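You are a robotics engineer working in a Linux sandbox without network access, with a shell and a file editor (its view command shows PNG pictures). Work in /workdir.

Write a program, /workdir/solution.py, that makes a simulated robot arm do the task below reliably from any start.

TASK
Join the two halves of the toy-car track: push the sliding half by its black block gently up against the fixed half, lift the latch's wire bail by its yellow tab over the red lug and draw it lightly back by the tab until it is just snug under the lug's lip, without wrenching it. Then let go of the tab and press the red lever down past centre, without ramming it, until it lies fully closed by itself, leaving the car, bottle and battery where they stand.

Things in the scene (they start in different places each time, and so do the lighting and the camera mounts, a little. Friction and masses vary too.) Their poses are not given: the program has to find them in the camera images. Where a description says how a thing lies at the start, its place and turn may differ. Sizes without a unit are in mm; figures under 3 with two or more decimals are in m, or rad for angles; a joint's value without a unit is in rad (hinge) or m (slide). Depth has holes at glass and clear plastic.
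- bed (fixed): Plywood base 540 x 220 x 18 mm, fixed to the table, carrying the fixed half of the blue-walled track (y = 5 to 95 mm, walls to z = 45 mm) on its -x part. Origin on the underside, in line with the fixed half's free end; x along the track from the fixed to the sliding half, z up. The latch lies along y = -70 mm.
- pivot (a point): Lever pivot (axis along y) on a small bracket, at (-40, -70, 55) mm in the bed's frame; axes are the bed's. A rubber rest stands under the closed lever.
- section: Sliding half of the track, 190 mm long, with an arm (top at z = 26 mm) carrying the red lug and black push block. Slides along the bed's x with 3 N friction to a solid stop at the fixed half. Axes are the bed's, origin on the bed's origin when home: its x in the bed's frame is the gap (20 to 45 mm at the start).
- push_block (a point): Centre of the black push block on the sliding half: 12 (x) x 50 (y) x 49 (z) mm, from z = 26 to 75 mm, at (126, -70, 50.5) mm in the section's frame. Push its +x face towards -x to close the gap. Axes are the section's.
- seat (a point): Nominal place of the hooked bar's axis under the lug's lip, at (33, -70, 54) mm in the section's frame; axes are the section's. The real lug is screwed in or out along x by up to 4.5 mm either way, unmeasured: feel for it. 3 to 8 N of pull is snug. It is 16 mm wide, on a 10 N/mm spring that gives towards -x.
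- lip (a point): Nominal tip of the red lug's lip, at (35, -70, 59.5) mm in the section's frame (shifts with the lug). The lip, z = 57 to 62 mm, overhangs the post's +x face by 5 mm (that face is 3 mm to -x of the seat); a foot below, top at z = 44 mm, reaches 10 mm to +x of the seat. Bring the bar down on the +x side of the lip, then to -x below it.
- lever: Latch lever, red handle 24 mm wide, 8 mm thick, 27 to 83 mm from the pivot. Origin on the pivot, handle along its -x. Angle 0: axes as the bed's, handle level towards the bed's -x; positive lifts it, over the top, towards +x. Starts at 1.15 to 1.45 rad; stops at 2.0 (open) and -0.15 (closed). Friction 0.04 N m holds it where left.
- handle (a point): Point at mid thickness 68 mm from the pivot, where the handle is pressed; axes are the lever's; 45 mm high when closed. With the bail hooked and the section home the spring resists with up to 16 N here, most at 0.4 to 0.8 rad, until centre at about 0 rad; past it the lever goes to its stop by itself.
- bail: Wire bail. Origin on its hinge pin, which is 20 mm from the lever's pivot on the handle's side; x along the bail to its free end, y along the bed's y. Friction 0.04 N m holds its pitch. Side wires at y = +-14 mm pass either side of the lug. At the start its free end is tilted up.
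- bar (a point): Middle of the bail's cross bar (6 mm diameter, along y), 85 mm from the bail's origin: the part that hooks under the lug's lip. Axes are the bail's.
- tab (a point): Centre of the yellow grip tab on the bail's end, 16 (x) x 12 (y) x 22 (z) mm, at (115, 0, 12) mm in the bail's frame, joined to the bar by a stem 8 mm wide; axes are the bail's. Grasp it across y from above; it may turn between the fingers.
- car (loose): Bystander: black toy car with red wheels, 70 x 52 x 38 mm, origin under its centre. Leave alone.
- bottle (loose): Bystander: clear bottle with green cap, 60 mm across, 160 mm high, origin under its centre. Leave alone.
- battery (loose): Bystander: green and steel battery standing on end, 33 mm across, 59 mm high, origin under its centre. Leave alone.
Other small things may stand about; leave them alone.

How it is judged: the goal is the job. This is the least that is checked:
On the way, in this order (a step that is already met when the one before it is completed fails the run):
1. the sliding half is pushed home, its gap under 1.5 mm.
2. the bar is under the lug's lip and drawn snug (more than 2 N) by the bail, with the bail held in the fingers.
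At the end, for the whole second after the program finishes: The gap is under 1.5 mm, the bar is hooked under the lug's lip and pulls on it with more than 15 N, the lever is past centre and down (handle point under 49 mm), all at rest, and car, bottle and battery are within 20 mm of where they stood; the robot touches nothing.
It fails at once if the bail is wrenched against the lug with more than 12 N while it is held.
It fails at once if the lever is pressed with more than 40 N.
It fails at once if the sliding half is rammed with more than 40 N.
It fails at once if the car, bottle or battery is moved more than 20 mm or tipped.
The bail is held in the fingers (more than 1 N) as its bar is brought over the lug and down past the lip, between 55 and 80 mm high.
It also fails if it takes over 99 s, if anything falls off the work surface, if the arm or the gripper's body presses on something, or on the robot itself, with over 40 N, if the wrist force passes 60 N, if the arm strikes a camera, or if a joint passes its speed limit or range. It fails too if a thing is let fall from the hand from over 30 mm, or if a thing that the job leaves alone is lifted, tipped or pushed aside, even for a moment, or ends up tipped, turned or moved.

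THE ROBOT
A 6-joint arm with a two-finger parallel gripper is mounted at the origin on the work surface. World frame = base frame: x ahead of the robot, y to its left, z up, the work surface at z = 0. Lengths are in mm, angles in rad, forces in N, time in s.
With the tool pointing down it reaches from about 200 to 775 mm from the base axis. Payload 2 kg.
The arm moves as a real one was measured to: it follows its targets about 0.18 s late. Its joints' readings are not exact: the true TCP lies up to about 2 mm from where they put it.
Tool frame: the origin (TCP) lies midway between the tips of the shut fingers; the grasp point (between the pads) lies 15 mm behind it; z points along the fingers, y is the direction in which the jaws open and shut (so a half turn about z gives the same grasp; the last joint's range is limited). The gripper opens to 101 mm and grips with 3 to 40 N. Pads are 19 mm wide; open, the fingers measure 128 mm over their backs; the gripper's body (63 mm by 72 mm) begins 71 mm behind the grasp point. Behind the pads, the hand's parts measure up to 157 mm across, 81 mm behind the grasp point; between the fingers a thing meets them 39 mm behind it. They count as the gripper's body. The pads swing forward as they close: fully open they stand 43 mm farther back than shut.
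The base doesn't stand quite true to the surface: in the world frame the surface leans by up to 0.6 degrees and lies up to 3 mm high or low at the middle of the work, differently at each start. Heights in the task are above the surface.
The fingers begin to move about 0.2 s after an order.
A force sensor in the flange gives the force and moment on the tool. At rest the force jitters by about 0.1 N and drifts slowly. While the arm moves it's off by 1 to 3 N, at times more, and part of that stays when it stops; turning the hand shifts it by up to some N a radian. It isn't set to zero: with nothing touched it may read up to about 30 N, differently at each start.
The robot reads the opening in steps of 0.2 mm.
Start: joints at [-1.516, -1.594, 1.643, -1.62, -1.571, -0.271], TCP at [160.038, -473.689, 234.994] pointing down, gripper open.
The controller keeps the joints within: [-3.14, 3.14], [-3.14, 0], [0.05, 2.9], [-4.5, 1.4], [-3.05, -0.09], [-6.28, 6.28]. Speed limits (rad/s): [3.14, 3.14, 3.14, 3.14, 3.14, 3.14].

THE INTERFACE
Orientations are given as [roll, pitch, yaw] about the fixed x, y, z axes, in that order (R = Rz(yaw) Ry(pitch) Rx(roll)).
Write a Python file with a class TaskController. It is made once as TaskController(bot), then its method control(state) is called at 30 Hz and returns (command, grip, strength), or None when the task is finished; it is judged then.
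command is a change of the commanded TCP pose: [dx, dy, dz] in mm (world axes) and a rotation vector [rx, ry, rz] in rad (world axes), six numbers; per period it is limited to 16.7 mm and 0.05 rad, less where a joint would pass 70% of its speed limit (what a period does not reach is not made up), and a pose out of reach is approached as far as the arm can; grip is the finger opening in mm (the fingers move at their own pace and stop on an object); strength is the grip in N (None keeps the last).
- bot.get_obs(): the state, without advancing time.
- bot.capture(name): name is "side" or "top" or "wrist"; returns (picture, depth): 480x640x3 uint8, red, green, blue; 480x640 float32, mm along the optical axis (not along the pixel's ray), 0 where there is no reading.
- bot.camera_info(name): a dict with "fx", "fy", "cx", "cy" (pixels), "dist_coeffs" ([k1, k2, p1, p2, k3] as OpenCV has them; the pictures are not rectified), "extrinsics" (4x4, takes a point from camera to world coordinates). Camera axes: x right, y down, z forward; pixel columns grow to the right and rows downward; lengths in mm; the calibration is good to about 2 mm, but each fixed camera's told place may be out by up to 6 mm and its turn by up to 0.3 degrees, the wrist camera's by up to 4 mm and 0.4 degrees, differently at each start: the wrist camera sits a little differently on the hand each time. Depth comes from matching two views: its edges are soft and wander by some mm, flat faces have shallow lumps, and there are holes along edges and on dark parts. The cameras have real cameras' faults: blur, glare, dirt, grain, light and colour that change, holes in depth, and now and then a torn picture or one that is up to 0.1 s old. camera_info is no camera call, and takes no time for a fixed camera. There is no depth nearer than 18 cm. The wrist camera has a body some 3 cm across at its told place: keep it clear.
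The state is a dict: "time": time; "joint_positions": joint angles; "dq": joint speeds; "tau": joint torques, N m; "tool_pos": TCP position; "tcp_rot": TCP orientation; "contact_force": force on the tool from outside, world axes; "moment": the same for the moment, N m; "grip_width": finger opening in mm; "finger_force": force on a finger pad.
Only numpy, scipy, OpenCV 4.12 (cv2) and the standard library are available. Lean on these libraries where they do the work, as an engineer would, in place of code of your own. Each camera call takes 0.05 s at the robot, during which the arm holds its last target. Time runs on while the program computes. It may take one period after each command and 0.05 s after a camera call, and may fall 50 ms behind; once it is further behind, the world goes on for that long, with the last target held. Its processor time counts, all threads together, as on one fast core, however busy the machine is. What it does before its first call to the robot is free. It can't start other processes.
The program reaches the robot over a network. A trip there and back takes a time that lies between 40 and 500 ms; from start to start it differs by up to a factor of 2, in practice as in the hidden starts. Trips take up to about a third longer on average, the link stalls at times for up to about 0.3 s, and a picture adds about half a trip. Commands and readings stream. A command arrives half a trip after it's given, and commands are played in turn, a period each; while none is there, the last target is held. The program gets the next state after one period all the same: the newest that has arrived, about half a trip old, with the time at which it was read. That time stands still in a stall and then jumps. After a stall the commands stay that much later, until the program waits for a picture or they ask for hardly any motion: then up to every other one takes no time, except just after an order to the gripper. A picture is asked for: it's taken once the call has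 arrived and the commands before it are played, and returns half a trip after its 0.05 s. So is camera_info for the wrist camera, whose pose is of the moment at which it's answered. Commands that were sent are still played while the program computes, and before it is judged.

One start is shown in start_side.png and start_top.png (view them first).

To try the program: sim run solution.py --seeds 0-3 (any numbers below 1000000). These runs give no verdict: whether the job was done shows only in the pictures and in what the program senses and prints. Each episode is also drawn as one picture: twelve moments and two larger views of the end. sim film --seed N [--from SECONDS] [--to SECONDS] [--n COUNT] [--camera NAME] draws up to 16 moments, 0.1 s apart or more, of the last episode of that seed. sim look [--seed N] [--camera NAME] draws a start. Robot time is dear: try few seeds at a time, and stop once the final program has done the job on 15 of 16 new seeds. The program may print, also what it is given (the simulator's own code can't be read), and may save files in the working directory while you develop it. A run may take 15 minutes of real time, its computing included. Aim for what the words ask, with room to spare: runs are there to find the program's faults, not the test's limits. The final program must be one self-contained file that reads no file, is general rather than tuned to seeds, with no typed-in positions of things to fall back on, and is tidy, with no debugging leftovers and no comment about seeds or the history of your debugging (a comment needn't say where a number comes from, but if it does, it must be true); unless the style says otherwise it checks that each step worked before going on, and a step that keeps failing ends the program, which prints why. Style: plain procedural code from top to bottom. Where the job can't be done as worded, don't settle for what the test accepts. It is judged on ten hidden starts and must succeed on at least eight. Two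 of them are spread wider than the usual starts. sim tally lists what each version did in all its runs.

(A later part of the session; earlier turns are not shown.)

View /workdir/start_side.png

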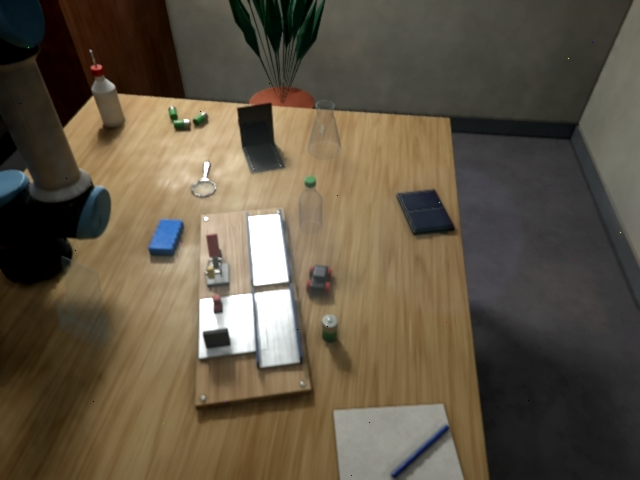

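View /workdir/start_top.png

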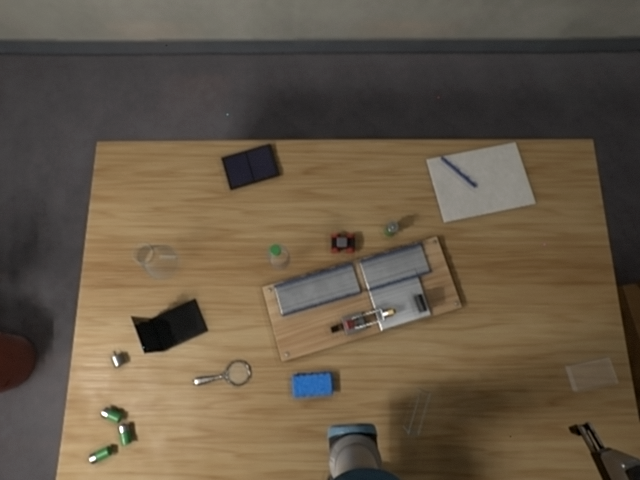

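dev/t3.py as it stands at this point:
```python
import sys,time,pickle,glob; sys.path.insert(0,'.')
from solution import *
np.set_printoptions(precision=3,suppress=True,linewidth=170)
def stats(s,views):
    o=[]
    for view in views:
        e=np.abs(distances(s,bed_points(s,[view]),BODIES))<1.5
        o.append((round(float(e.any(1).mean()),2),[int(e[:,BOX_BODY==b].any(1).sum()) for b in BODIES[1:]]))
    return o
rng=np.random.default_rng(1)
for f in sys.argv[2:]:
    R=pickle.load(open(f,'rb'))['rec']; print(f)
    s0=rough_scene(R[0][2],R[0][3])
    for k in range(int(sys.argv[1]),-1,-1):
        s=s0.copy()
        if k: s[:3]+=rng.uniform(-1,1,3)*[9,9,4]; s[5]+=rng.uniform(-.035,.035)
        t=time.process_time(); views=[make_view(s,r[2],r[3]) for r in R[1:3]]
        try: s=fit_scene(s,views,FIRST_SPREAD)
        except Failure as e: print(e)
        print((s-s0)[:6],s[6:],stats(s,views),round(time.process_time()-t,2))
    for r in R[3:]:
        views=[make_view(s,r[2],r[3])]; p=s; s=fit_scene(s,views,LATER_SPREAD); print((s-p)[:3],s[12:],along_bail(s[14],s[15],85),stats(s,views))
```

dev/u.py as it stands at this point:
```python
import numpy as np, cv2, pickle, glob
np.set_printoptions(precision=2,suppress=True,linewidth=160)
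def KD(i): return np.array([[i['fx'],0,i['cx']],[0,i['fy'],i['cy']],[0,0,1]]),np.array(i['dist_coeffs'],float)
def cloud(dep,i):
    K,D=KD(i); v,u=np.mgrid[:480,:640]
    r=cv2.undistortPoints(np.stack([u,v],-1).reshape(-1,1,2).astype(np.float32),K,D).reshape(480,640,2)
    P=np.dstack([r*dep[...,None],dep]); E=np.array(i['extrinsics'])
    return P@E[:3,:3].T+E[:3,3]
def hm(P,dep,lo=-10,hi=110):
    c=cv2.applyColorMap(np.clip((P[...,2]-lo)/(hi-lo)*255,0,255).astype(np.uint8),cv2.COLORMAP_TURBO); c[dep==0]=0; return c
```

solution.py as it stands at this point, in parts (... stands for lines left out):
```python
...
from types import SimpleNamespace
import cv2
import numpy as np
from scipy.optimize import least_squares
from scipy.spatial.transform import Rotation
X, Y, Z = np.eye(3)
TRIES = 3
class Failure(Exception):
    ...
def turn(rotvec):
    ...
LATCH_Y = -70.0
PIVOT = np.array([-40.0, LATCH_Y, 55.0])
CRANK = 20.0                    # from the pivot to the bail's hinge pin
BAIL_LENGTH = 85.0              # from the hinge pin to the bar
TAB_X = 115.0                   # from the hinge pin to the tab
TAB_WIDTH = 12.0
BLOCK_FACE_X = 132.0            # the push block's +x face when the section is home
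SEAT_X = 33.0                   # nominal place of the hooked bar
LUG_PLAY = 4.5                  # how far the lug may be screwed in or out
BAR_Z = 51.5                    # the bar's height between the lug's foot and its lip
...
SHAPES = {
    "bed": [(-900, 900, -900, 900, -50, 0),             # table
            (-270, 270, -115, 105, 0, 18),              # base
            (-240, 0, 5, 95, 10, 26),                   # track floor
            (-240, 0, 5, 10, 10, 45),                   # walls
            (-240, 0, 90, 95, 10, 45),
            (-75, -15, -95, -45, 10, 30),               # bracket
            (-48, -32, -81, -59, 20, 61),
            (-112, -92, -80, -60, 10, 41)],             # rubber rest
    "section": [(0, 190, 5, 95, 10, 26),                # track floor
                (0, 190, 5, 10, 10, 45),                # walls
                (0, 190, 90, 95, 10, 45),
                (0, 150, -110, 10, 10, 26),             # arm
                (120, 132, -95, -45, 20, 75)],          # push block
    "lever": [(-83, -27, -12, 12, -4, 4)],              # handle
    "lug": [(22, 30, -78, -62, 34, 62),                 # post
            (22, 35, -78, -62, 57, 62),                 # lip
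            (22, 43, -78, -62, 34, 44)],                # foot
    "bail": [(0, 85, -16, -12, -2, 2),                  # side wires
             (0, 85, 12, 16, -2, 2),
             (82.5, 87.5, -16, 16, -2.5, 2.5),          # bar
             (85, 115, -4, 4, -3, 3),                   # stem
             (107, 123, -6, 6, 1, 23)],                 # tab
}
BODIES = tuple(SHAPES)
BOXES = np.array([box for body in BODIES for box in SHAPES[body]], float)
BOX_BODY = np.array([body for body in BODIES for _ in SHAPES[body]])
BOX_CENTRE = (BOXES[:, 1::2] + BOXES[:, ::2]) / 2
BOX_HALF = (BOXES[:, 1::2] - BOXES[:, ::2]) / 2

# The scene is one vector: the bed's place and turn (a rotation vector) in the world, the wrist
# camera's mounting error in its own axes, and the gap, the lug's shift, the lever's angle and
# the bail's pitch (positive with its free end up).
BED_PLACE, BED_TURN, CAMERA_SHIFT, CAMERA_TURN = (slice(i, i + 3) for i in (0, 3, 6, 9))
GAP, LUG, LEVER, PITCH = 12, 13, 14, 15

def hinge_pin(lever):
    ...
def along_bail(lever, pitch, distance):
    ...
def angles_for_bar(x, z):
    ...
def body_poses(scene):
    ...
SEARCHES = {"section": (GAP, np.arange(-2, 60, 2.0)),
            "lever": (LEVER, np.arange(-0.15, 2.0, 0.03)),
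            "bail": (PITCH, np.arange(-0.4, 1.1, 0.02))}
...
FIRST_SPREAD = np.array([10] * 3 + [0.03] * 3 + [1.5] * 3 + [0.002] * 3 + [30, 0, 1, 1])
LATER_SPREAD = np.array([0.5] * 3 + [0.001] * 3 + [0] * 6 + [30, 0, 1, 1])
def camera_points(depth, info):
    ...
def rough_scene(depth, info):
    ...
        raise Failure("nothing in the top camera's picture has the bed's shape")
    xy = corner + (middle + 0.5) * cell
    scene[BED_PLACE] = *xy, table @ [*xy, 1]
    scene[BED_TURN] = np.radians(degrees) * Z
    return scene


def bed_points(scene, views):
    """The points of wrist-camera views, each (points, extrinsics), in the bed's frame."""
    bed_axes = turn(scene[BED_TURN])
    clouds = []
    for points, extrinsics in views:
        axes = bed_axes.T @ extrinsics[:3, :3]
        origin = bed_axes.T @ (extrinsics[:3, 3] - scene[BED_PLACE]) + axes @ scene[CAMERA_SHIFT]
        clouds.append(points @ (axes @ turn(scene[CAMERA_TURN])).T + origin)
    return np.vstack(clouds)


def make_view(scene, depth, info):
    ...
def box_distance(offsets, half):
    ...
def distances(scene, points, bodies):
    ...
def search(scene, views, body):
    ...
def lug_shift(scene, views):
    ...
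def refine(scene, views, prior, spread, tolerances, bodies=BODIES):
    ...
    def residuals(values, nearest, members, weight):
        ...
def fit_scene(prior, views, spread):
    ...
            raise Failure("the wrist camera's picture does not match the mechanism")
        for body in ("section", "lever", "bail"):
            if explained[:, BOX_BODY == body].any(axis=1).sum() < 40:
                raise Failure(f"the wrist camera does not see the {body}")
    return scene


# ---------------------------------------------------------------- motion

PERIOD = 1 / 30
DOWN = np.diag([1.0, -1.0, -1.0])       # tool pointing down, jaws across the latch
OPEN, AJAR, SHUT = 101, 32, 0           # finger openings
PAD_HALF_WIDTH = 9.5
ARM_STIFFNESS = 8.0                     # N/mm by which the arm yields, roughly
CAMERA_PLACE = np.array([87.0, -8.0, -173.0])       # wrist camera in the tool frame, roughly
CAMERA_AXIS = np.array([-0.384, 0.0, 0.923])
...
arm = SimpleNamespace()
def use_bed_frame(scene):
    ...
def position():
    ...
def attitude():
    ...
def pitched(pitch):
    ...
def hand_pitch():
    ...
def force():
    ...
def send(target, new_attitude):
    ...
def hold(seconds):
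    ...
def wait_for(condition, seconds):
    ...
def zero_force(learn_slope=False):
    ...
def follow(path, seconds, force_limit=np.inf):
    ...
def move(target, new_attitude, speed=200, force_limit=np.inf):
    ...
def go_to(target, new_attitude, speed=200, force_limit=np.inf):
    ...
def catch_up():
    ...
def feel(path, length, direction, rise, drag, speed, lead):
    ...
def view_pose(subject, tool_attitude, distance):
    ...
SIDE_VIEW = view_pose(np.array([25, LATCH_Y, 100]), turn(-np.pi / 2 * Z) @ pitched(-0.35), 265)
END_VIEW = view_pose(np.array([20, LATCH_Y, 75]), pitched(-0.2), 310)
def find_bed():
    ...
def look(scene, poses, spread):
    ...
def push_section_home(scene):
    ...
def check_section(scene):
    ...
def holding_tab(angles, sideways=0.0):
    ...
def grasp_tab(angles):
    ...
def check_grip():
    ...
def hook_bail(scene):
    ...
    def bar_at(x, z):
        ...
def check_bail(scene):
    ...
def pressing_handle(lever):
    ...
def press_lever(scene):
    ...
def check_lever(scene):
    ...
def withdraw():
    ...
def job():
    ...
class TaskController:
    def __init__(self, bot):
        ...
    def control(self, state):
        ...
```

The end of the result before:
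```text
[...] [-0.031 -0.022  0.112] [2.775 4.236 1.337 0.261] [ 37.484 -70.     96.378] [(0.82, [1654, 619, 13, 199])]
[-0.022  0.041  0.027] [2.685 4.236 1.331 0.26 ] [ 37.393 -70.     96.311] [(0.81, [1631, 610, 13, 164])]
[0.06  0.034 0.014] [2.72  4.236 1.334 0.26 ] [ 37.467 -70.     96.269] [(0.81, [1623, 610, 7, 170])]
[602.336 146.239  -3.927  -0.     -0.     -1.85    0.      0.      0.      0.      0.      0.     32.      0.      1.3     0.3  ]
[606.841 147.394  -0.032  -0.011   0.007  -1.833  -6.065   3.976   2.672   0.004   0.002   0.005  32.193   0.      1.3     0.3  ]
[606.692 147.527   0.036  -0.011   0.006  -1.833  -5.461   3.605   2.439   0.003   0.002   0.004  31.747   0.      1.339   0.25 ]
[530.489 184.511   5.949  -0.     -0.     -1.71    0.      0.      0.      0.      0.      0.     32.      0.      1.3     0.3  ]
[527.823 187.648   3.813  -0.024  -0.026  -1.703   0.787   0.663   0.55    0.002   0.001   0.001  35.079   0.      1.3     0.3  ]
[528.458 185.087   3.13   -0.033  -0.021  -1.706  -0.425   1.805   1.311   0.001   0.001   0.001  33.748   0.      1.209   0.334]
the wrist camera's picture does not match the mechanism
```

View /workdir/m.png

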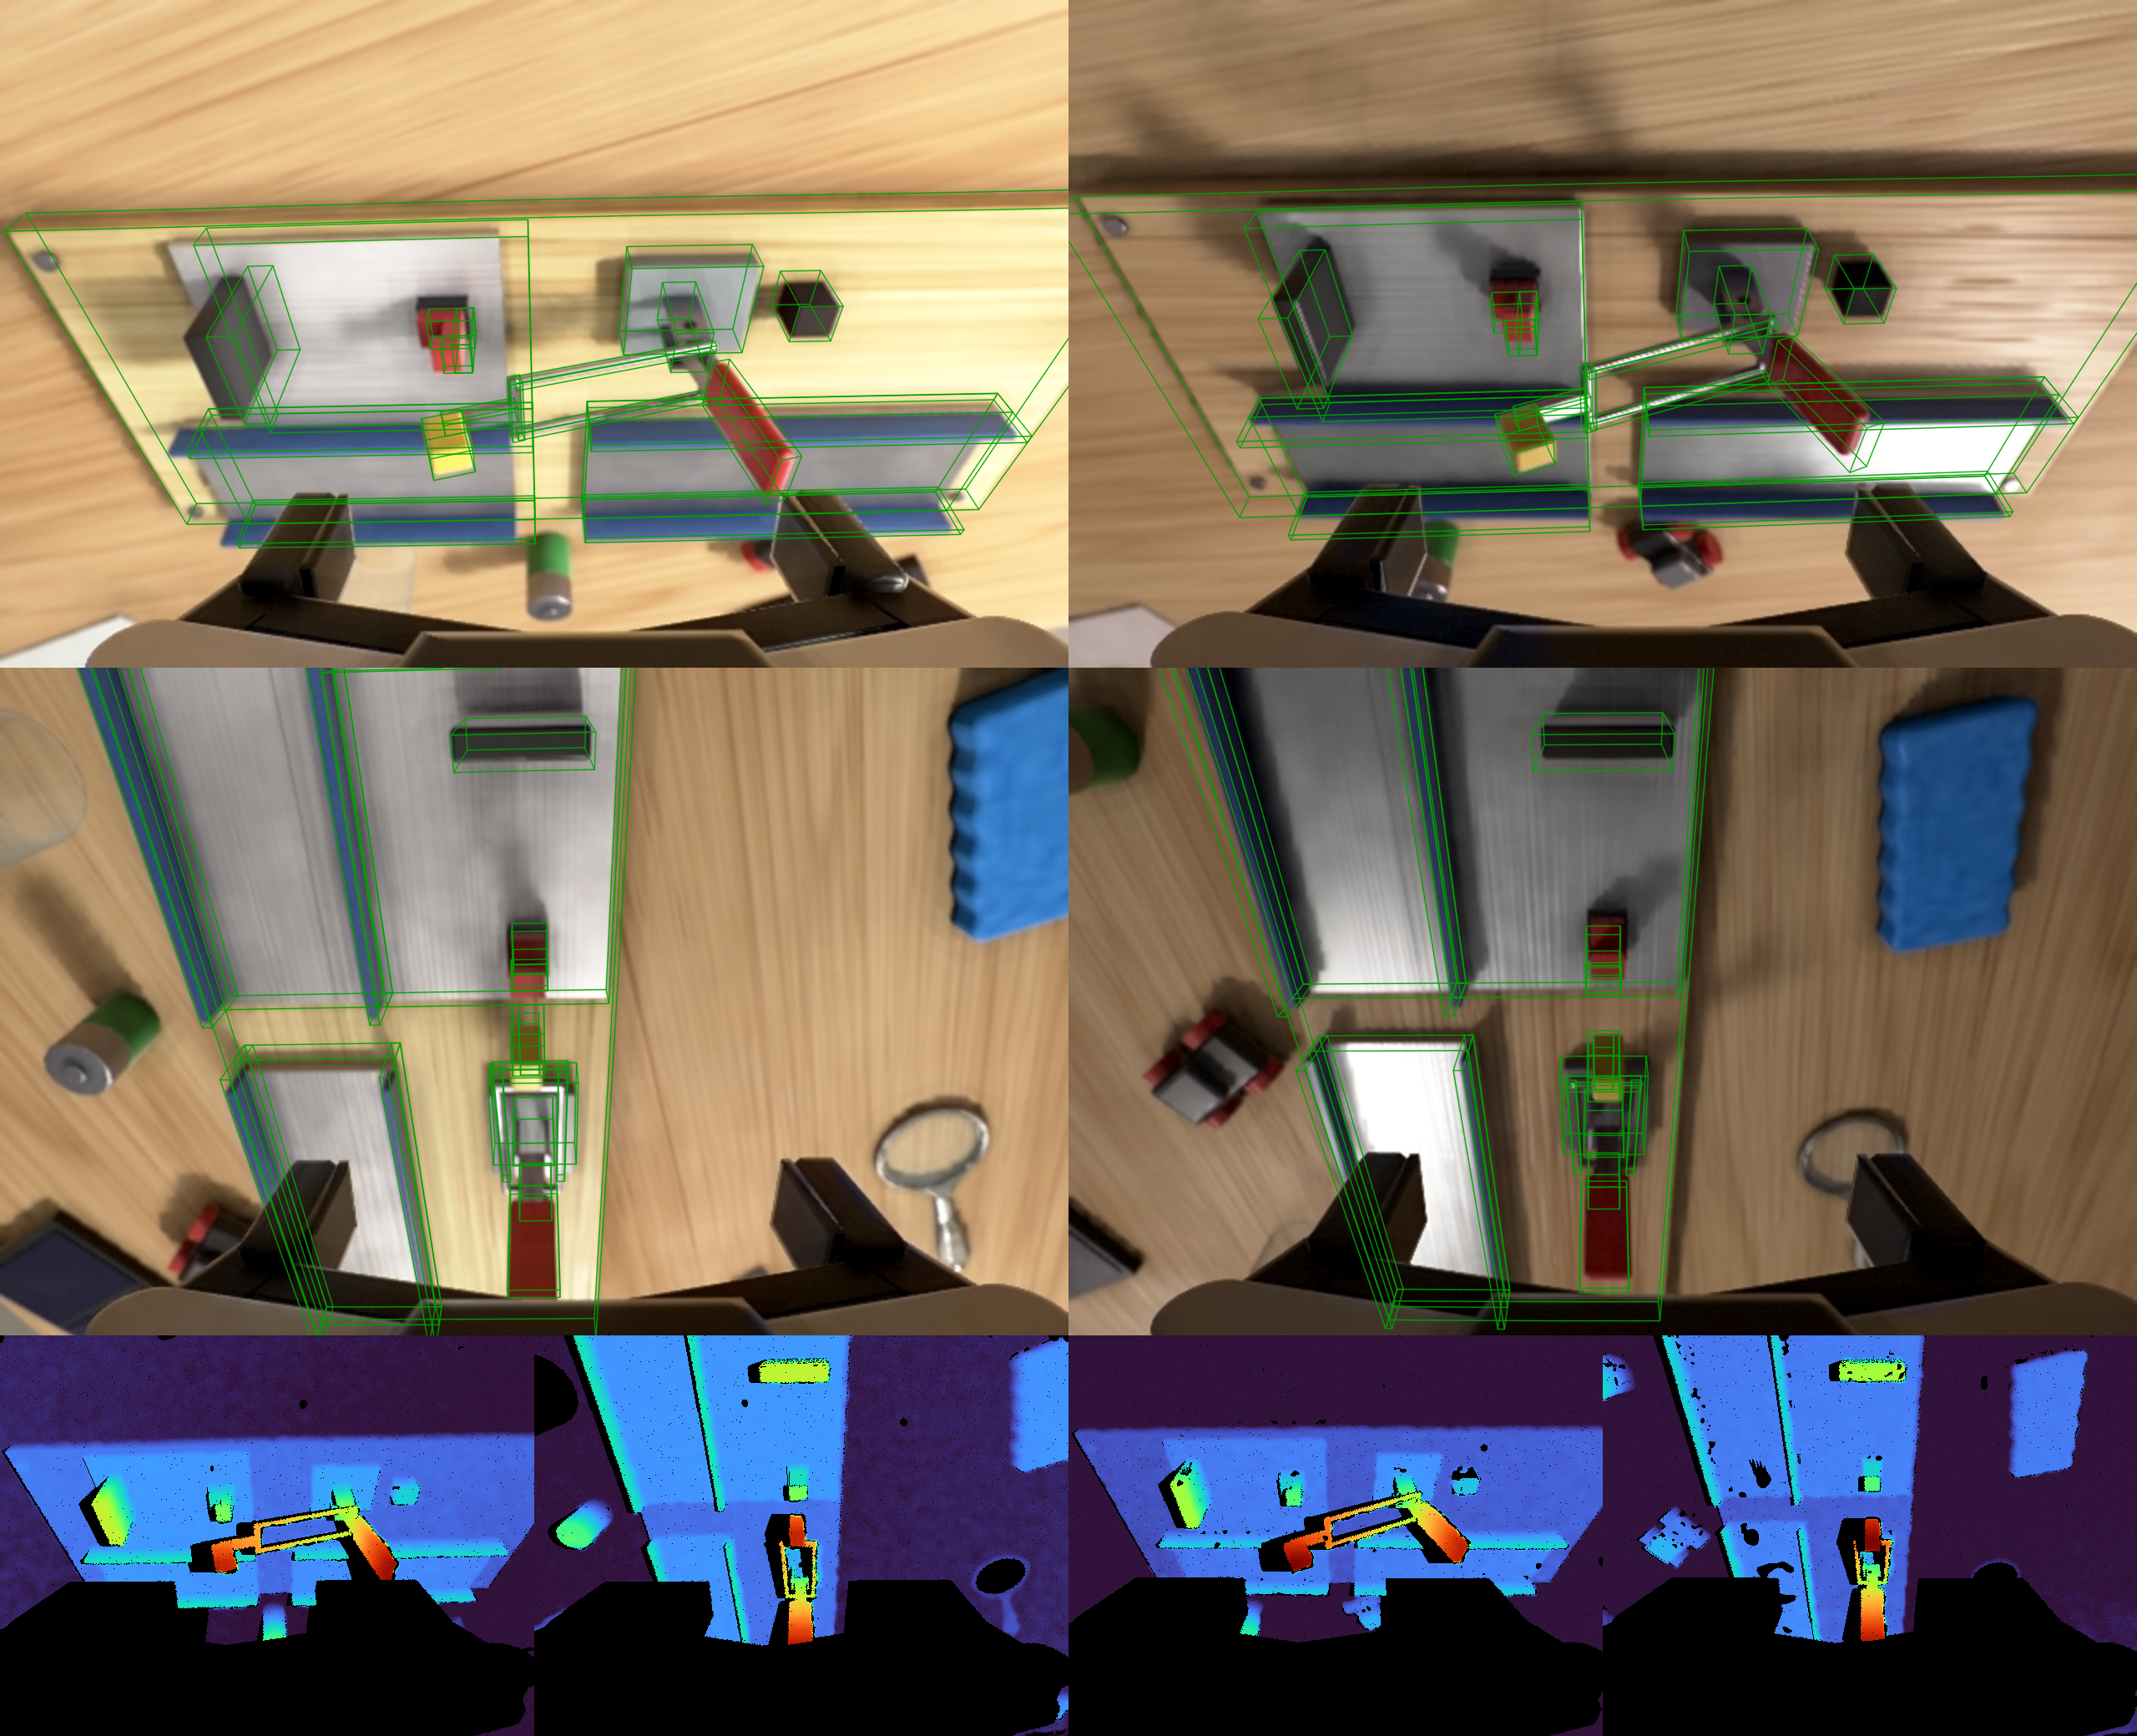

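```bash
cd /workdir; python3 - <<'E'
s=open('solution.py').read()
def rep(a,b):
    global s
    assert s.count(a)==1,a
    s=s.replace(a,b)
rep('''BOX_CENTRE = (BOXES[:, 1::2] + BOXES[:, ::2]) / 2
BOX_HALF = (BOXES[:, 1::2] - BOXES[:, ::2]) / 2
''','''BOX_LOW, BOX_HIGH = BOXES[:, ::2], BOXES[:, 1::2]
''')
a=s.index('def bed_points'); b=s.index('# ---------------------------------------------------------------- motion')
s=s[:a]+'''def bed_rays(scene, views):
    """Eye and measured point, in the bed's frame, of each ray of the wrist-camera views."""
    bed_axes = turn(scene[BED_TURN])
    eyes, clouds = [], []
    for points, extrinsics in views:
        axes = bed_axes.T @ extrinsics[:3, :3]
        eye = bed_axes.T @ (extrinsics[:3, 3] - scene[BED_PLACE]) + axes @ scene[CAMERA_SHIFT]
        eyes.append(np.broadcast_to(eye, points.shape))
        clouds.append(points @ (axes @ turn(scene[CAMERA_TURN])).T + eye)
    return np.vstack(eyes), np.vstack(clouds)


def make_view(scene, depth, info):
    """A view: extrinsics and a sample of the points around the bed, half from the latch."""
    points, extrinsics = camera_points(depth, info), np.array(info["extrinsics"])
    x, y, z = bed_rays(scene, [(points, extrinsics)])[1].T
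    near = (np.abs(x) < 260) & (y > -135) & (y < 100) & (z < 200)
    latch = near & (np.abs(y - LATCH_Y) < 35) & (z > 38)
    rng = np.random.default_rng(0)
    picks = [rng.permutation(np.flatnonzero(mask))[:2000] for mask in (latch, near & ~latch)]
    if min(len(pick) for pick in picks) < 300:
        raise Failure("the wrist camera does not see the latch")
    return points[np.concatenate(picks)], extrinsics


def cast(scene, eyes, points, bodies=BODIES):
    """Cast rays at the model.

    Returns for each ray how far beyond its measured point it meets the bodies (infinite if it
    does not), the box that it meets, and the axis and the coordinate of the face there.
    """
    poses = body_poses(scene)
    lengths = np.linalg.norm(points - eyes, axis=1)
    rays = (points - eyes) / lengths[:, None]
    reach, face = np.full(len(rays), np.inf), np.zeros(len(rays))
    box, axis = np.zeros((2, len(rays)), int)
    for body in bodies:
        origin, axes = poses[body]
        start, way = (axes.T @ (eyes - origin).T), axes.T @ rays.T + 1e-12
        for index in np.flatnonzero(BOX_BODY == body):
            low, high = BOX_LOW[index, :, None], BOX_HIGH[index, :, None]
            front, back = np.where(way > 0, low, high), np.where(way > 0, high, low)
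            entries = (front - start) / way
            entry = entries.max(axis=0)
            hit = np.flatnonzero((entry < ((back - start) / way).min(axis=0)) & (entry < reach))
            reach[hit], box[hit], axis[hit] = entry[hit], index, entries[:, hit].argmax(axis=0)
            face[hit] = front[axis[hit], hit]
    return reach - lengths, box, axis, face


def search(scene, views, body):
    """Place a body where it explains most points, together with the bodies listed before it."""
    index, values = SEARCHES[body]
    scene = scene.copy()
    eyes, points = (array[::3] for array in bed_rays(scene, views))
    others = cast(scene, eyes, points, BODIES[:BODIES.index(body)])[0]
    scores = []
    for value in values:
        scene[index] = value
        miss = np.minimum(others, cast(scene, eyes, points, [body])[0])
        scores.append(np.exp(-(miss / 6) ** 2).sum())
    scene[index] = values[np.argmax(scores)]
    return scene


def lug_shift(scene, views):
    """The lug's shift, from the two ends of its top face; unchanged if that is hidden."""
    x0, x1, _, _, _, top = SHAPES["lug"][1]
    x, y, z = bed_rays(scene, views)[1].T
    x = x - scene[GAP] - (x0 + x1) / 2
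    x = x[(np.abs(x) < 16) & (np.abs(y - LATCH_Y) < 7) & (np.abs(z - top) < 1.5)]
    if len(x) < 20:
        return scene[LUG]
    ends = np.percentile(x, [4, 96])
    return ends.mean() if 0.65 < np.ptp(ends) / (x1 - x0) < 1.2 else scene[LUG]


def refine(scene, views, prior, spread, tolerances, bodies=BODIES):
    """Draw the faces that the rays meet onto the measured points, once for each tolerance."""
    scene, free = scene.copy(), spread > 0

    def residuals(values, members, axis, face, weight):
        trial = scene.copy()
        trial[free] = values
        points, poses = bed_rays(trial, views)[1], body_poses(trial)
        for body, own in zip(bodies, members):
            origin, axes = poses[body]
            points[own] = (points[own] - origin) @ axes
        misfit = weight * (points[np.arange(len(points)), axis] - face)
        return np.concatenate([misfit, (values - prior[free]) / spread[free]])

    for tolerance in tolerances:
        miss, box, axis, face = cast(scene, *bed_rays(scene, views), bodies)
        members = [np.flatnonzero(BOX_BODY[box] == body) for body in bodies]
        weight = 0.3 / (1 + (miss / tolerance) ** 2)
        scene[free] = least_squares(residuals, scene[free], method="lm", max_nfev=1,
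                                    args=(members, axis, face, weight)).x
    return scene


def fit_scene(prior, views, spread):
    """Fit bed and section first, then the latch, and make sure that the result fits."""
    scene, track = prior, ("bed", "section")
    track_spread = spread.copy()
    track_spread[CAMERA_SHIFT] = track_spread[CAMERA_TURN] = track_spread[LUG:] = 0
    for tolerances in ((15, 12), (12, 10, 8, 6)):
        scene = search(scene, views, "section")
        scene = refine(scene, views, prior, track_spread, tolerances, track)
    scene = search(scene, views, "lever")
    scene[LUG] = lug_shift(scene, views)
    scene = refine(search(scene, views, "bail"), views, prior, spread, (6, 5, 4, 3, 2, 2))
    scene[LUG] = lug_shift(scene, views)

    for view in views:
        miss, box, _, _ = cast(scene, *bed_rays(scene, [view]))
        for body in ("bed", *SEARCHES):
            fits = np.abs(miss[BOX_BODY[box] == body]) < 3
            if fits.sum() < 40 or fits.mean() < 0.6:
                raise Failure(f"the wrist camera's picture does not match the {body}")
    return scene


'''+s[b:]
open('solution.py','w').write(s)
E
cat > dev/t3.py <<'E'
import sys,time,pickle,glob; sys.path.insert(0,'.')
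from solution import *
import solution as S
np.set_printoptions(precision=2,suppress=True,linewidth=190)
def stats(s,views):
    o=''
    for view in views:
        miss,box,_,_=cast(s,*bed_rays(s,[view]))
        o+=' | '+' '.join('%d:%.2f'%((abs(miss[BOX_BODY[box]==b])<3).sum(),(abs(miss[BOX_BODY[box]==b])<3).mean()) for b in ('bed',*SEARCHES))
    return o
last=[0]; ref=S.refine
def rr(*a,**k):
    last[0]=ref(*a,**k); return last[0]
S.refine=rr
def fit(*a):
    try: return fit_scene(*a)
    except Failure as e: print('   !!',e); return last[0]
rng=np.random.default_rng(1)
for f in sys.argv[2:]:
    R=pickle.load(open(f,'rb'))['rec']; print(f)
    s0=rough_scene(R[0][2],R[0][3]); A=[]
    for k in range(int(sys.argv[1]),-1,-1):
        s=s0.copy()
        if k: s[:3]+=rng.uniform(-1,1,3)*[10,10,5]; s[5]+=rng.uniform(-.035,.035)
        t=time.process_time(); views=[make_view(s,r[2],r[3]) for r in R[1:3]]
        s=fit(s,views,FIRST_SPREAD); A.append(s); t=time.process_time()-t
    sc=np.r_[1,1,1,[57.3]*3,1,1,1,[57.3]*3,1,1,1,1]
    print(((s-s0)*sc)[:6],(s*sc)[6:],stats(s,views),round(t,2)); print('   ptp',np.ptp(A,axis=0)*sc)
    if '41297' in f: continue
    for r in R[3:]:
        t=time.process_time();views=[make_view(s,r[2],r[3])]; p=s; s=fit(s,views,LATER_SPREAD); print('     ',(s-p)[:3],s[12:],along_bail(s[14],s[15],85)[::2],stats(s,views),round(time.process_time()-t,2))
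E
OMP_NUM_THREADS=1 python3 dev/t3.py 10 data/r_*.pkl
```

```text
data/r_41119.pkl
[ 2.27  7.11  3.71 -0.59  0.29  0.93] [-1.35  0.4   0.31  0.16  0.18  0.19 43.8  -2.71  1.35  0.24]  | 1733:0.94 1087:0.94 367:0.97 398:0.92 | 739:0.81 1859:0.95 534:0.99 270:0.98 0.35
   ptp [1.87 1.28 0.27 0.05 0.09 0.12 1.5  1.19 1.08 0.04 0.02 0.02 0.35 0.59 0.01 0.  ]
      [-0.26  0.04  0.26] [-0.32 -2.71  1.35  0.24] [38.1  94.84]  | 795:0.81 2016:0.98 626:1.00 313:0.96 0.18
      [-0.24 -0.07  0.06] [-0.5  -2.71  1.34  0.24] [37.96 94.69]  | 809:0.83 1998:0.96 608:1.00 319:0.94 0.18
      [-0.15  0.08  0.04] [-0.51 -2.71  1.34  0.24] [38.01 94.7 ]  | 807:0.83 2028:0.96 622:0.99 283:0.96 0.18
data/r_41202.pkl
   !! the wrist camera's picture does not match the bed
   !! the wrist camera's picture does not match the bed
   !! the wrist camera's picture does not match the bed
   !! the wrist camera's picture does not match the bed
   !! the wrist camera's picture does not match the bed
   !! the wrist camera's picture does not match the bed
   !! the wrist camera's picture does not match the bed
   !! the wrist camera's picture does not match the bed
   !! the wrist camera's picture does not match the bed
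   !! the wrist camera's picture does not match the bed
   !! the wrist camera's picture does not match the bed
[-7.45  5.68 -0.36  0.25  0.58  1.2 ] [ 2.15 -0.54 -0.21  0.03 -0.05 -0.07 37.85 -1.14  1.2   0.41]  | 1687:0.94 1071:0.99 441:0.99 476:0.97 | 612:0.52 1653:0.82 517:1.00 100:0.70 0.32
   ptp [0.81 0.49 0.27 0.03 0.03 0.09 0.72 0.64 0.47 0.03 0.02 0.02 0.29 0.51 0.   0.  ]
   !! the wrist camera's picture does not match the bed
      [-0.05 -0.12  0.09] [-0.16 -1.14  1.2   0.41] [ 30.62 107.57]  | 661:0.56 1737:0.83 477:1.00 104:0.72 0.17
   !! the wrist camera's picture does not match the bed
      [0.   0.08 0.02] [-0.12 -1.18  0.98 -0.24] [31.36 51.34]  | 701:0.56 1600:0.79 463:1.00 95:0.62 0.18
      [-0.02 -0.01 -0.06] [-0.05 -6.18 -0.15 -0.  ] [25.23 51.76]  | 714:0.60 1812:0.82 236:0.82 115:0.63 0.17
data/r_41297.pkl
[-2.52 -0.09 -9.44  0.16  0.64  0.18] [-1.26  1.76  1.    0.02  0.03  0.06 32.2   1.35  1.16  0.43]  | 1598:0.94 967:0.97 591:0.99 549:0.96 | 736:0.80 1782:0.97 751:0.99 339:0.98 0.34
   ptp [0.41 0.35 0.18 0.03 0.03 0.14 0.24 0.25 0.23 0.04 0.02 0.02 0.23 0.24 0.   0.  ]
data/r_41310.pkl
   !! the wrist camera's picture does not match the lever
   !! the wrist camera's picture does not match the lever
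   !! the wrist camera's picture does not match the lever
   !! the wrist camera's picture does not match the lever
   !! the wrist camera's picture does not match the lever
[ 0.43 -8.76  2.44 -0.37  0.48  0.73] [ 1.56 -0.53 -0.21  0.08  0.15  0.1  27.72 -2.67  1.38  0.25]  | 1761:0.94 1002:0.94 199:0.51 404:0.89 | 762:0.77 1667:0.93 629:0.99 349:0.97 0.38
   ptp [0.78 2.   0.26 0.03 0.07 0.07 1.37 1.02 1.05 0.03 0.03 0.02 1.26 0.51 0.   0.  ]
      [-0.38  0.12  0.26] [ 0.18 -2.67  1.38  0.25] [38.6 95.3]  | 815:0.82 1928:0.96 672:0.99 319:0.97 0.2
      [-0.24 -0.04  0.11] [ 0.07 -1.35  1.35 -0.29] [37.19 50.5 ]  | 820:0.85 1832:0.95 587:0.98 352:0.94 0.21
      [-0.11 -0.05  0.  ] [ 0.33 -1.35  0.87 -0.22] [30.04 51.63]  | 839:0.84 1806:0.94 587:1.00 321:0.90 0.22
      [-0.11  0.28  0.02] [ 0.32 -5.62 -0.16  0.  ] [25.25 52.01]  | 926:0.89 1975:0.96 312:0.85 398:0.95 0.2
data/r_41487.pkl
[-2.06  7.55 -4.78  0.55 -0.18 -0.84] [-0.02  1.03  0.7   0.08  0.17  0.14 36.35  1.55  1.23  0.41]  | 1536:0.93 1099:0.97 546:0.99 507:0.96 | 708:0.78 1722:0.94 703:1.00 308:0.97 0.39
   ptp [0.26 0.4  0.19 0.03 0.06 0.09 0.37 0.27 0.27 0.04 0.05 0.03 0.15 0.6  0.   0.  ]
      [-0.44  0.11  0.24] [-0.6   1.55  1.23  0.41] [ 31.09 108.04]  | 736:0.81 1799:0.96 665:1.00 311:0.95 0.19
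      [-0.3  -0.4   0.06] [-1.28  2.66  1.16 -0.27] [33.83 50.56]  | 840:0.86 1794:0.97 650:1.00 347:0.94 0.2
      [-0.26  0.36  0.01] [-0.43 -5.49 -0.16 -0.  ] [25.24 51.69]  | 873:0.85 1946:0.98 360:0.86 380:0.94 0.21
data/r_42051.pkl
[-6.15  3.96  0.51  0.09  0.35  0.41] [-1.23 -0.3  -0.32  0.11  0.26  0.25 33.9  -1.31  1.28  0.37]  | 1686:0.94 1104:0.99 424:0.98 467:0.95 | 694:0.76 1776:0.93 644:0.99 269:0.97 0.39
   ptp [0.69 0.45 0.3  0.05 0.05 0.1  0.47 0.43 0.48 0.04 0.02 0.02 0.18 0.6  0.   0.  ]
      [-0.51  0.38  0.25] [-0.   -1.31  1.28  0.37] [ 33.54 104.76]  | 779:0.81 1897:0.95 631:0.99 259:0.96 0.2
      [-0.23  0.18 -0.  ] [-0.06 -1.36  0.91 -0.22] [30.63 51.95]  | 854:0.82 1882:0.96 567:0.99 264:0.89 0.19
      [-0.36  0.02  0.07] [-0.32 -4.91 -0.14  0.  ] [25.21 52.55]  | 896:0.85 2060:0.97 340:0.96 297:0.93 0.19
data/r_44874.pkl
[-3.32  5.58  3.22 -0.33  0.5  -0.44] [-1.2   1.36  1.07  0.11  0.14  0.15 25.27  3.41  1.28  0.3 ]  | 1699:0.93 1056:0.94 450:0.98 419:0.99 | 699:0.78 1712:0.91 637:0.99 289:0.97 0.37
   ptp [0.23 0.28 0.17 0.04 0.04 0.06 0.41 0.2  0.15 0.03 0.02 0.02 0.44 0.82 0.01 0.  ]
      [-0.35  0.03  0.3 ] [-1.08  3.41  1.28  0.31] [35.2  99.83]  | 808:0.82 1848:0.93 593:0.98 287:0.95 0.18
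      [-0.33  0.11  0.01] [-0.95  3.78  1.25 -0.27] [35.56 51.4 ]  | 817:0.83 1807:0.94 577:0.98 334:0.89 0.19
      [-0.15  0.23  0.02] [-0.72 -4.05 -0.16  0.02] [25.23 53.74]  | 895:0.88 1998:0.95 324:0.86 330:0.95 0.2
```

```bash
cd /workdir; cat > dev/t5.py <<'E'
import sys,pickle; sys.path[:0]=['.','dev']
import solution as S
from solution import *
from u import KD
np.set_printoptions(precision=2,suppress=True,linewidth=190)
rows=[]
for f in sys.argv[1:]:
    R=pickle.load(open(f,'rb'))['rec']; s=s0=rough_scene(R[0][2],R[0][3])
    views=[make_view(s,r[2],r[3]) for r in R[1:3]]
    last=[]; ref=S.refine
    def rr(s,v,p,sp,tol,*a):
        for t in tol:
            s=ref(s,v,p,sp,[t],*a); last.append(s); print(t,(s-s0)[:3],np.degrees(s[3:6]),s[6:9],np.degrees(s[9:12]),s[12:])
        return s
    S.refine=rr
    try: s=fit_scene(s,views,FIRST_SPREAD)
    except Failure as e: print(e); s=last[-1]
    S.refine=ref; ims=[]
    for r in R[1:3]:
        p=camera_points(r[2],r[3]); miss=cast(s,*bed_rays(s,[(p,np.array(r[3]['extrinsics']))]))[0]
        uv=cv2.projectPoints(p,np.zeros(3),np.zeros(3),*KD(r[3]))[0].reshape(-1,2).round().astype(int).clip(0,[639,479])
        g=np.zeros((480,640),np.uint8); g[uv[:,1],uv[:,0]]=np.clip(128+miss*25,1,255)
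        c=cv2.applyColorMap(g,cv2.COLORMAP_JET); c[g==0]=0; ims.append(cv2.resize(c[:400],None,fx=1.5,fy=1.5,interpolation=0))
    rows.append(np.hstack(ims))
cv2.imwrite('m.png',np.vstack(rows))
E
python3 dev/t5.py data/r_41202.pkl data/r_41310.pkl data/r_41487.pkl
```

View /workdir/m.png

```text
15 [-3.35  3.69  0.41] [   0.14    0.91 -105.61] [0. 0. 0.] [0. 0. 0.] [39.74  0.    1.3   0.3 ]
12 [-5.6   5.1   0.27] [   0.23    0.86 -105.22] [0. 0. 0.] [0. 0. 0.] [40.04  0.    1.3   0.3 ]
12 [-6.64  5.71  0.17] [   0.25    0.79 -104.96] [0. 0. 0.] [0. 0. 0.] [40.05  0.    1.3   0.3 ]
10 [-6.89  5.92  0.06] [   0.27    0.73 -104.88] [0. 0. 0.] [0. 0. 0.] [40.13  0.    1.3   0.3 ]
8 [-6.91  6.03 -0.01] [   0.29    0.69 -104.84] [0. 0. 0.] [0. 0. 0.] [40.19  0.    1.3   0.3 ]
6 [-6.86  6.09 -0.05] [   0.29    0.69 -104.82] [0. 0. 0.] [0. 0. 0.] [40.22  0.    1.3   0.3 ]
6 [-8.32  5.47 -0.18] [   0.29    0.58 -104.82] [ 0.87 -1.13 -0.79] [ 0.01 -0.04 -0.04] [38.68 -2.53  1.21  0.41]
5 [-8.67  5.05 -0.24] [   0.27    0.57 -104.82] [ 1.01 -1.28 -0.9 ] [ 0.02 -0.05 -0.06] [38.12 -2.53  1.21  0.41]
4 [-8.6   5.   -0.28] [   0.26    0.56 -104.82] [ 1.18 -1.22 -0.83] [ 0.03 -0.06 -0.06] [37.94 -2.53  1.21  0.41]
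3 [-8.31  5.15 -0.3 ] [   0.26    0.56 -104.82] [ 1.44 -1.05 -0.68] [ 0.03 -0.06 -0.07] [37.9  -2.53  1.2   0.41]
2 [-7.85  5.41 -0.33] [   0.25    0.57 -104.81] [ 1.82 -0.78 -0.42] [ 0.03 -0.05 -0.07] [37.86 -2.53  1.2   0.41]
2 [-7.45  5.68 -0.36] [   0.25    0.58 -104.8 ] [ 2.15 -0.54 -0.21] [ 0.03 -0.05 -0.07] [37.85 -2.53  1.2   0.41]
the wrist camera's picture does not match the bed
15 [-0.47 -2.9   3.04] [ -0.33   0.42 -73.38] [0. 0. 0.] [0. 0. 0.] [36.12  0.    1.3   0.3 ]
12 [ 0.02 -4.25  3.13] [ -0.33   0.41 -73.26] [0. 0. 0.] [0. 0. 0.] [34.57  0.    1.3   0.3 ]
12 [ 0.35 -5.24  3.12] [ -0.34   0.41 -73.24] [0. 0. 0.] [0. 0. 0.] [33.45  0.    1.3   0.3 ]
10 [ 0.6  -5.99  3.05] [ -0.31   0.39 -73.24] [0. 0. 0.] [0. 0. 0.] [32.72  0.    1.3   0.3 ]
8 [ 0.73 -6.39  3.  ] [ -0.3    0.37 -73.24] [0. 0. 0.] [0. 0. 0.] [32.3  0.   1.3  0.3]
6 [ 0.78 -6.57  2.95] [ -0.29   0.36 -73.24] [0. 0. 0.] [0. 0. 0.] [32.13  0.    1.3   0.3 ]
6 [ 0.42 -7.42  2.57] [ -0.35   0.56 -73.26] [ 0.05 -0.22 -0.1 ] [0.07 0.18 0.15] [30.29 -2.67  1.39  0.25]
5 [ 0.33 -8.17  2.51] [ -0.36   0.56 -73.26] [ 0.56 -0.44 -0.23] [0.07 0.19 0.15] [29.01 -2.67  1.38  0.25]
4 [ 0.27 -8.57  2.48] [ -0.36   0.54 -73.26] [ 0.96 -0.58 -0.31] [0.08 0.18 0.13] [28.3  -2.67  1.38  0.25]
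3 [ 0.29 -8.77  2.46] [ -0.36   0.51 -73.26] [ 1.24 -0.62 -0.32] [0.08 0.17 0.12] [27.92 -2.67  1.38  0.25]
2 [ 0.38 -8.78  2.45] [ -0.37   0.49 -73.27] [ 1.43 -0.56 -0.25] [0.08 0.16 0.1 ] [27.82 -2.67  1.38  0.25]
2 [ 0.43 -8.76  2.44] [ -0.37   0.48 -73.27] [ 1.56 -0.53 -0.21] [0.08 0.15 0.1 ] [27.72 -2.67  1.38  0.25]
the wrist camera's picture does not match the lever
15 [-1.15  2.68 -3.83] [  0.29  -0.16 -86.32] [0. 0. 0.] [0. 0. 0.] [31.75  0.    1.3   0.3 ]
12 [-2.09  4.22 -4.48] [  0.51  -0.3  -86.61] [0. 0. 0.] [0. 0. 0.] [33.76  0.    1.3   0.3 ]
12 [-2.53  5.78 -4.55] [  0.56  -0.32 -86.71] [0. 0. 0.] [0. 0. 0.] [35.52  0.    1.3   0.3 ]
10 [-2.67  7.14 -4.59] [  0.57  -0.34 -86.74] [0. 0. 0.] [0. 0. 0.] [36.89  0.    1.3   0.3 ]
8 [-2.72  7.41 -4.61] [  0.58  -0.36 -86.74] [0. 0. 0.] [0. 0. 0.] [37.16  0.    1.3   0.3 ]
6 [-2.73  7.51 -4.64] [  0.59  -0.37 -86.74] [0. 0. 0.] [0. 0. 0.] [37.27  0.    1.3   0.3 ]
6 [-2.55  7.37 -4.74] [  0.55  -0.12 -86.82] [-0.64  0.59  0.29] [0.07 0.19 0.17] [36.67  1.46  1.24  0.41]
5 [-2.43  7.41 -4.75] [  0.55  -0.1  -86.83] [-0.54  0.76  0.43] [0.08 0.21 0.18] [36.5   1.46  1.23  0.41]
4 [-2.34  7.46 -4.76] [  0.55  -0.11 -86.83] [-0.42  0.84  0.51] [0.08 0.2  0.18] [36.46  1.46  1.23  0.41]
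3 [-2.25  7.49 -4.76] [  0.55  -0.13 -86.84] [-0.29  0.9   0.57] [0.08 0.19 0.16] [36.42  1.46  1.23  0.41]
2 [-2.14  7.51 -4.77] [  0.55  -0.17 -86.84] [-0.12  0.97  0.64] [0.08 0.18 0.15] [36.37  1.46  1.23  0.41]
2 [-2.06  7.55 -4.78] [  0.55  -0.18 -86.84] [-0.02  1.03  0.7 ] [0.08 0.17 0.14] [36.35  1.46  1.23  0.41]
```

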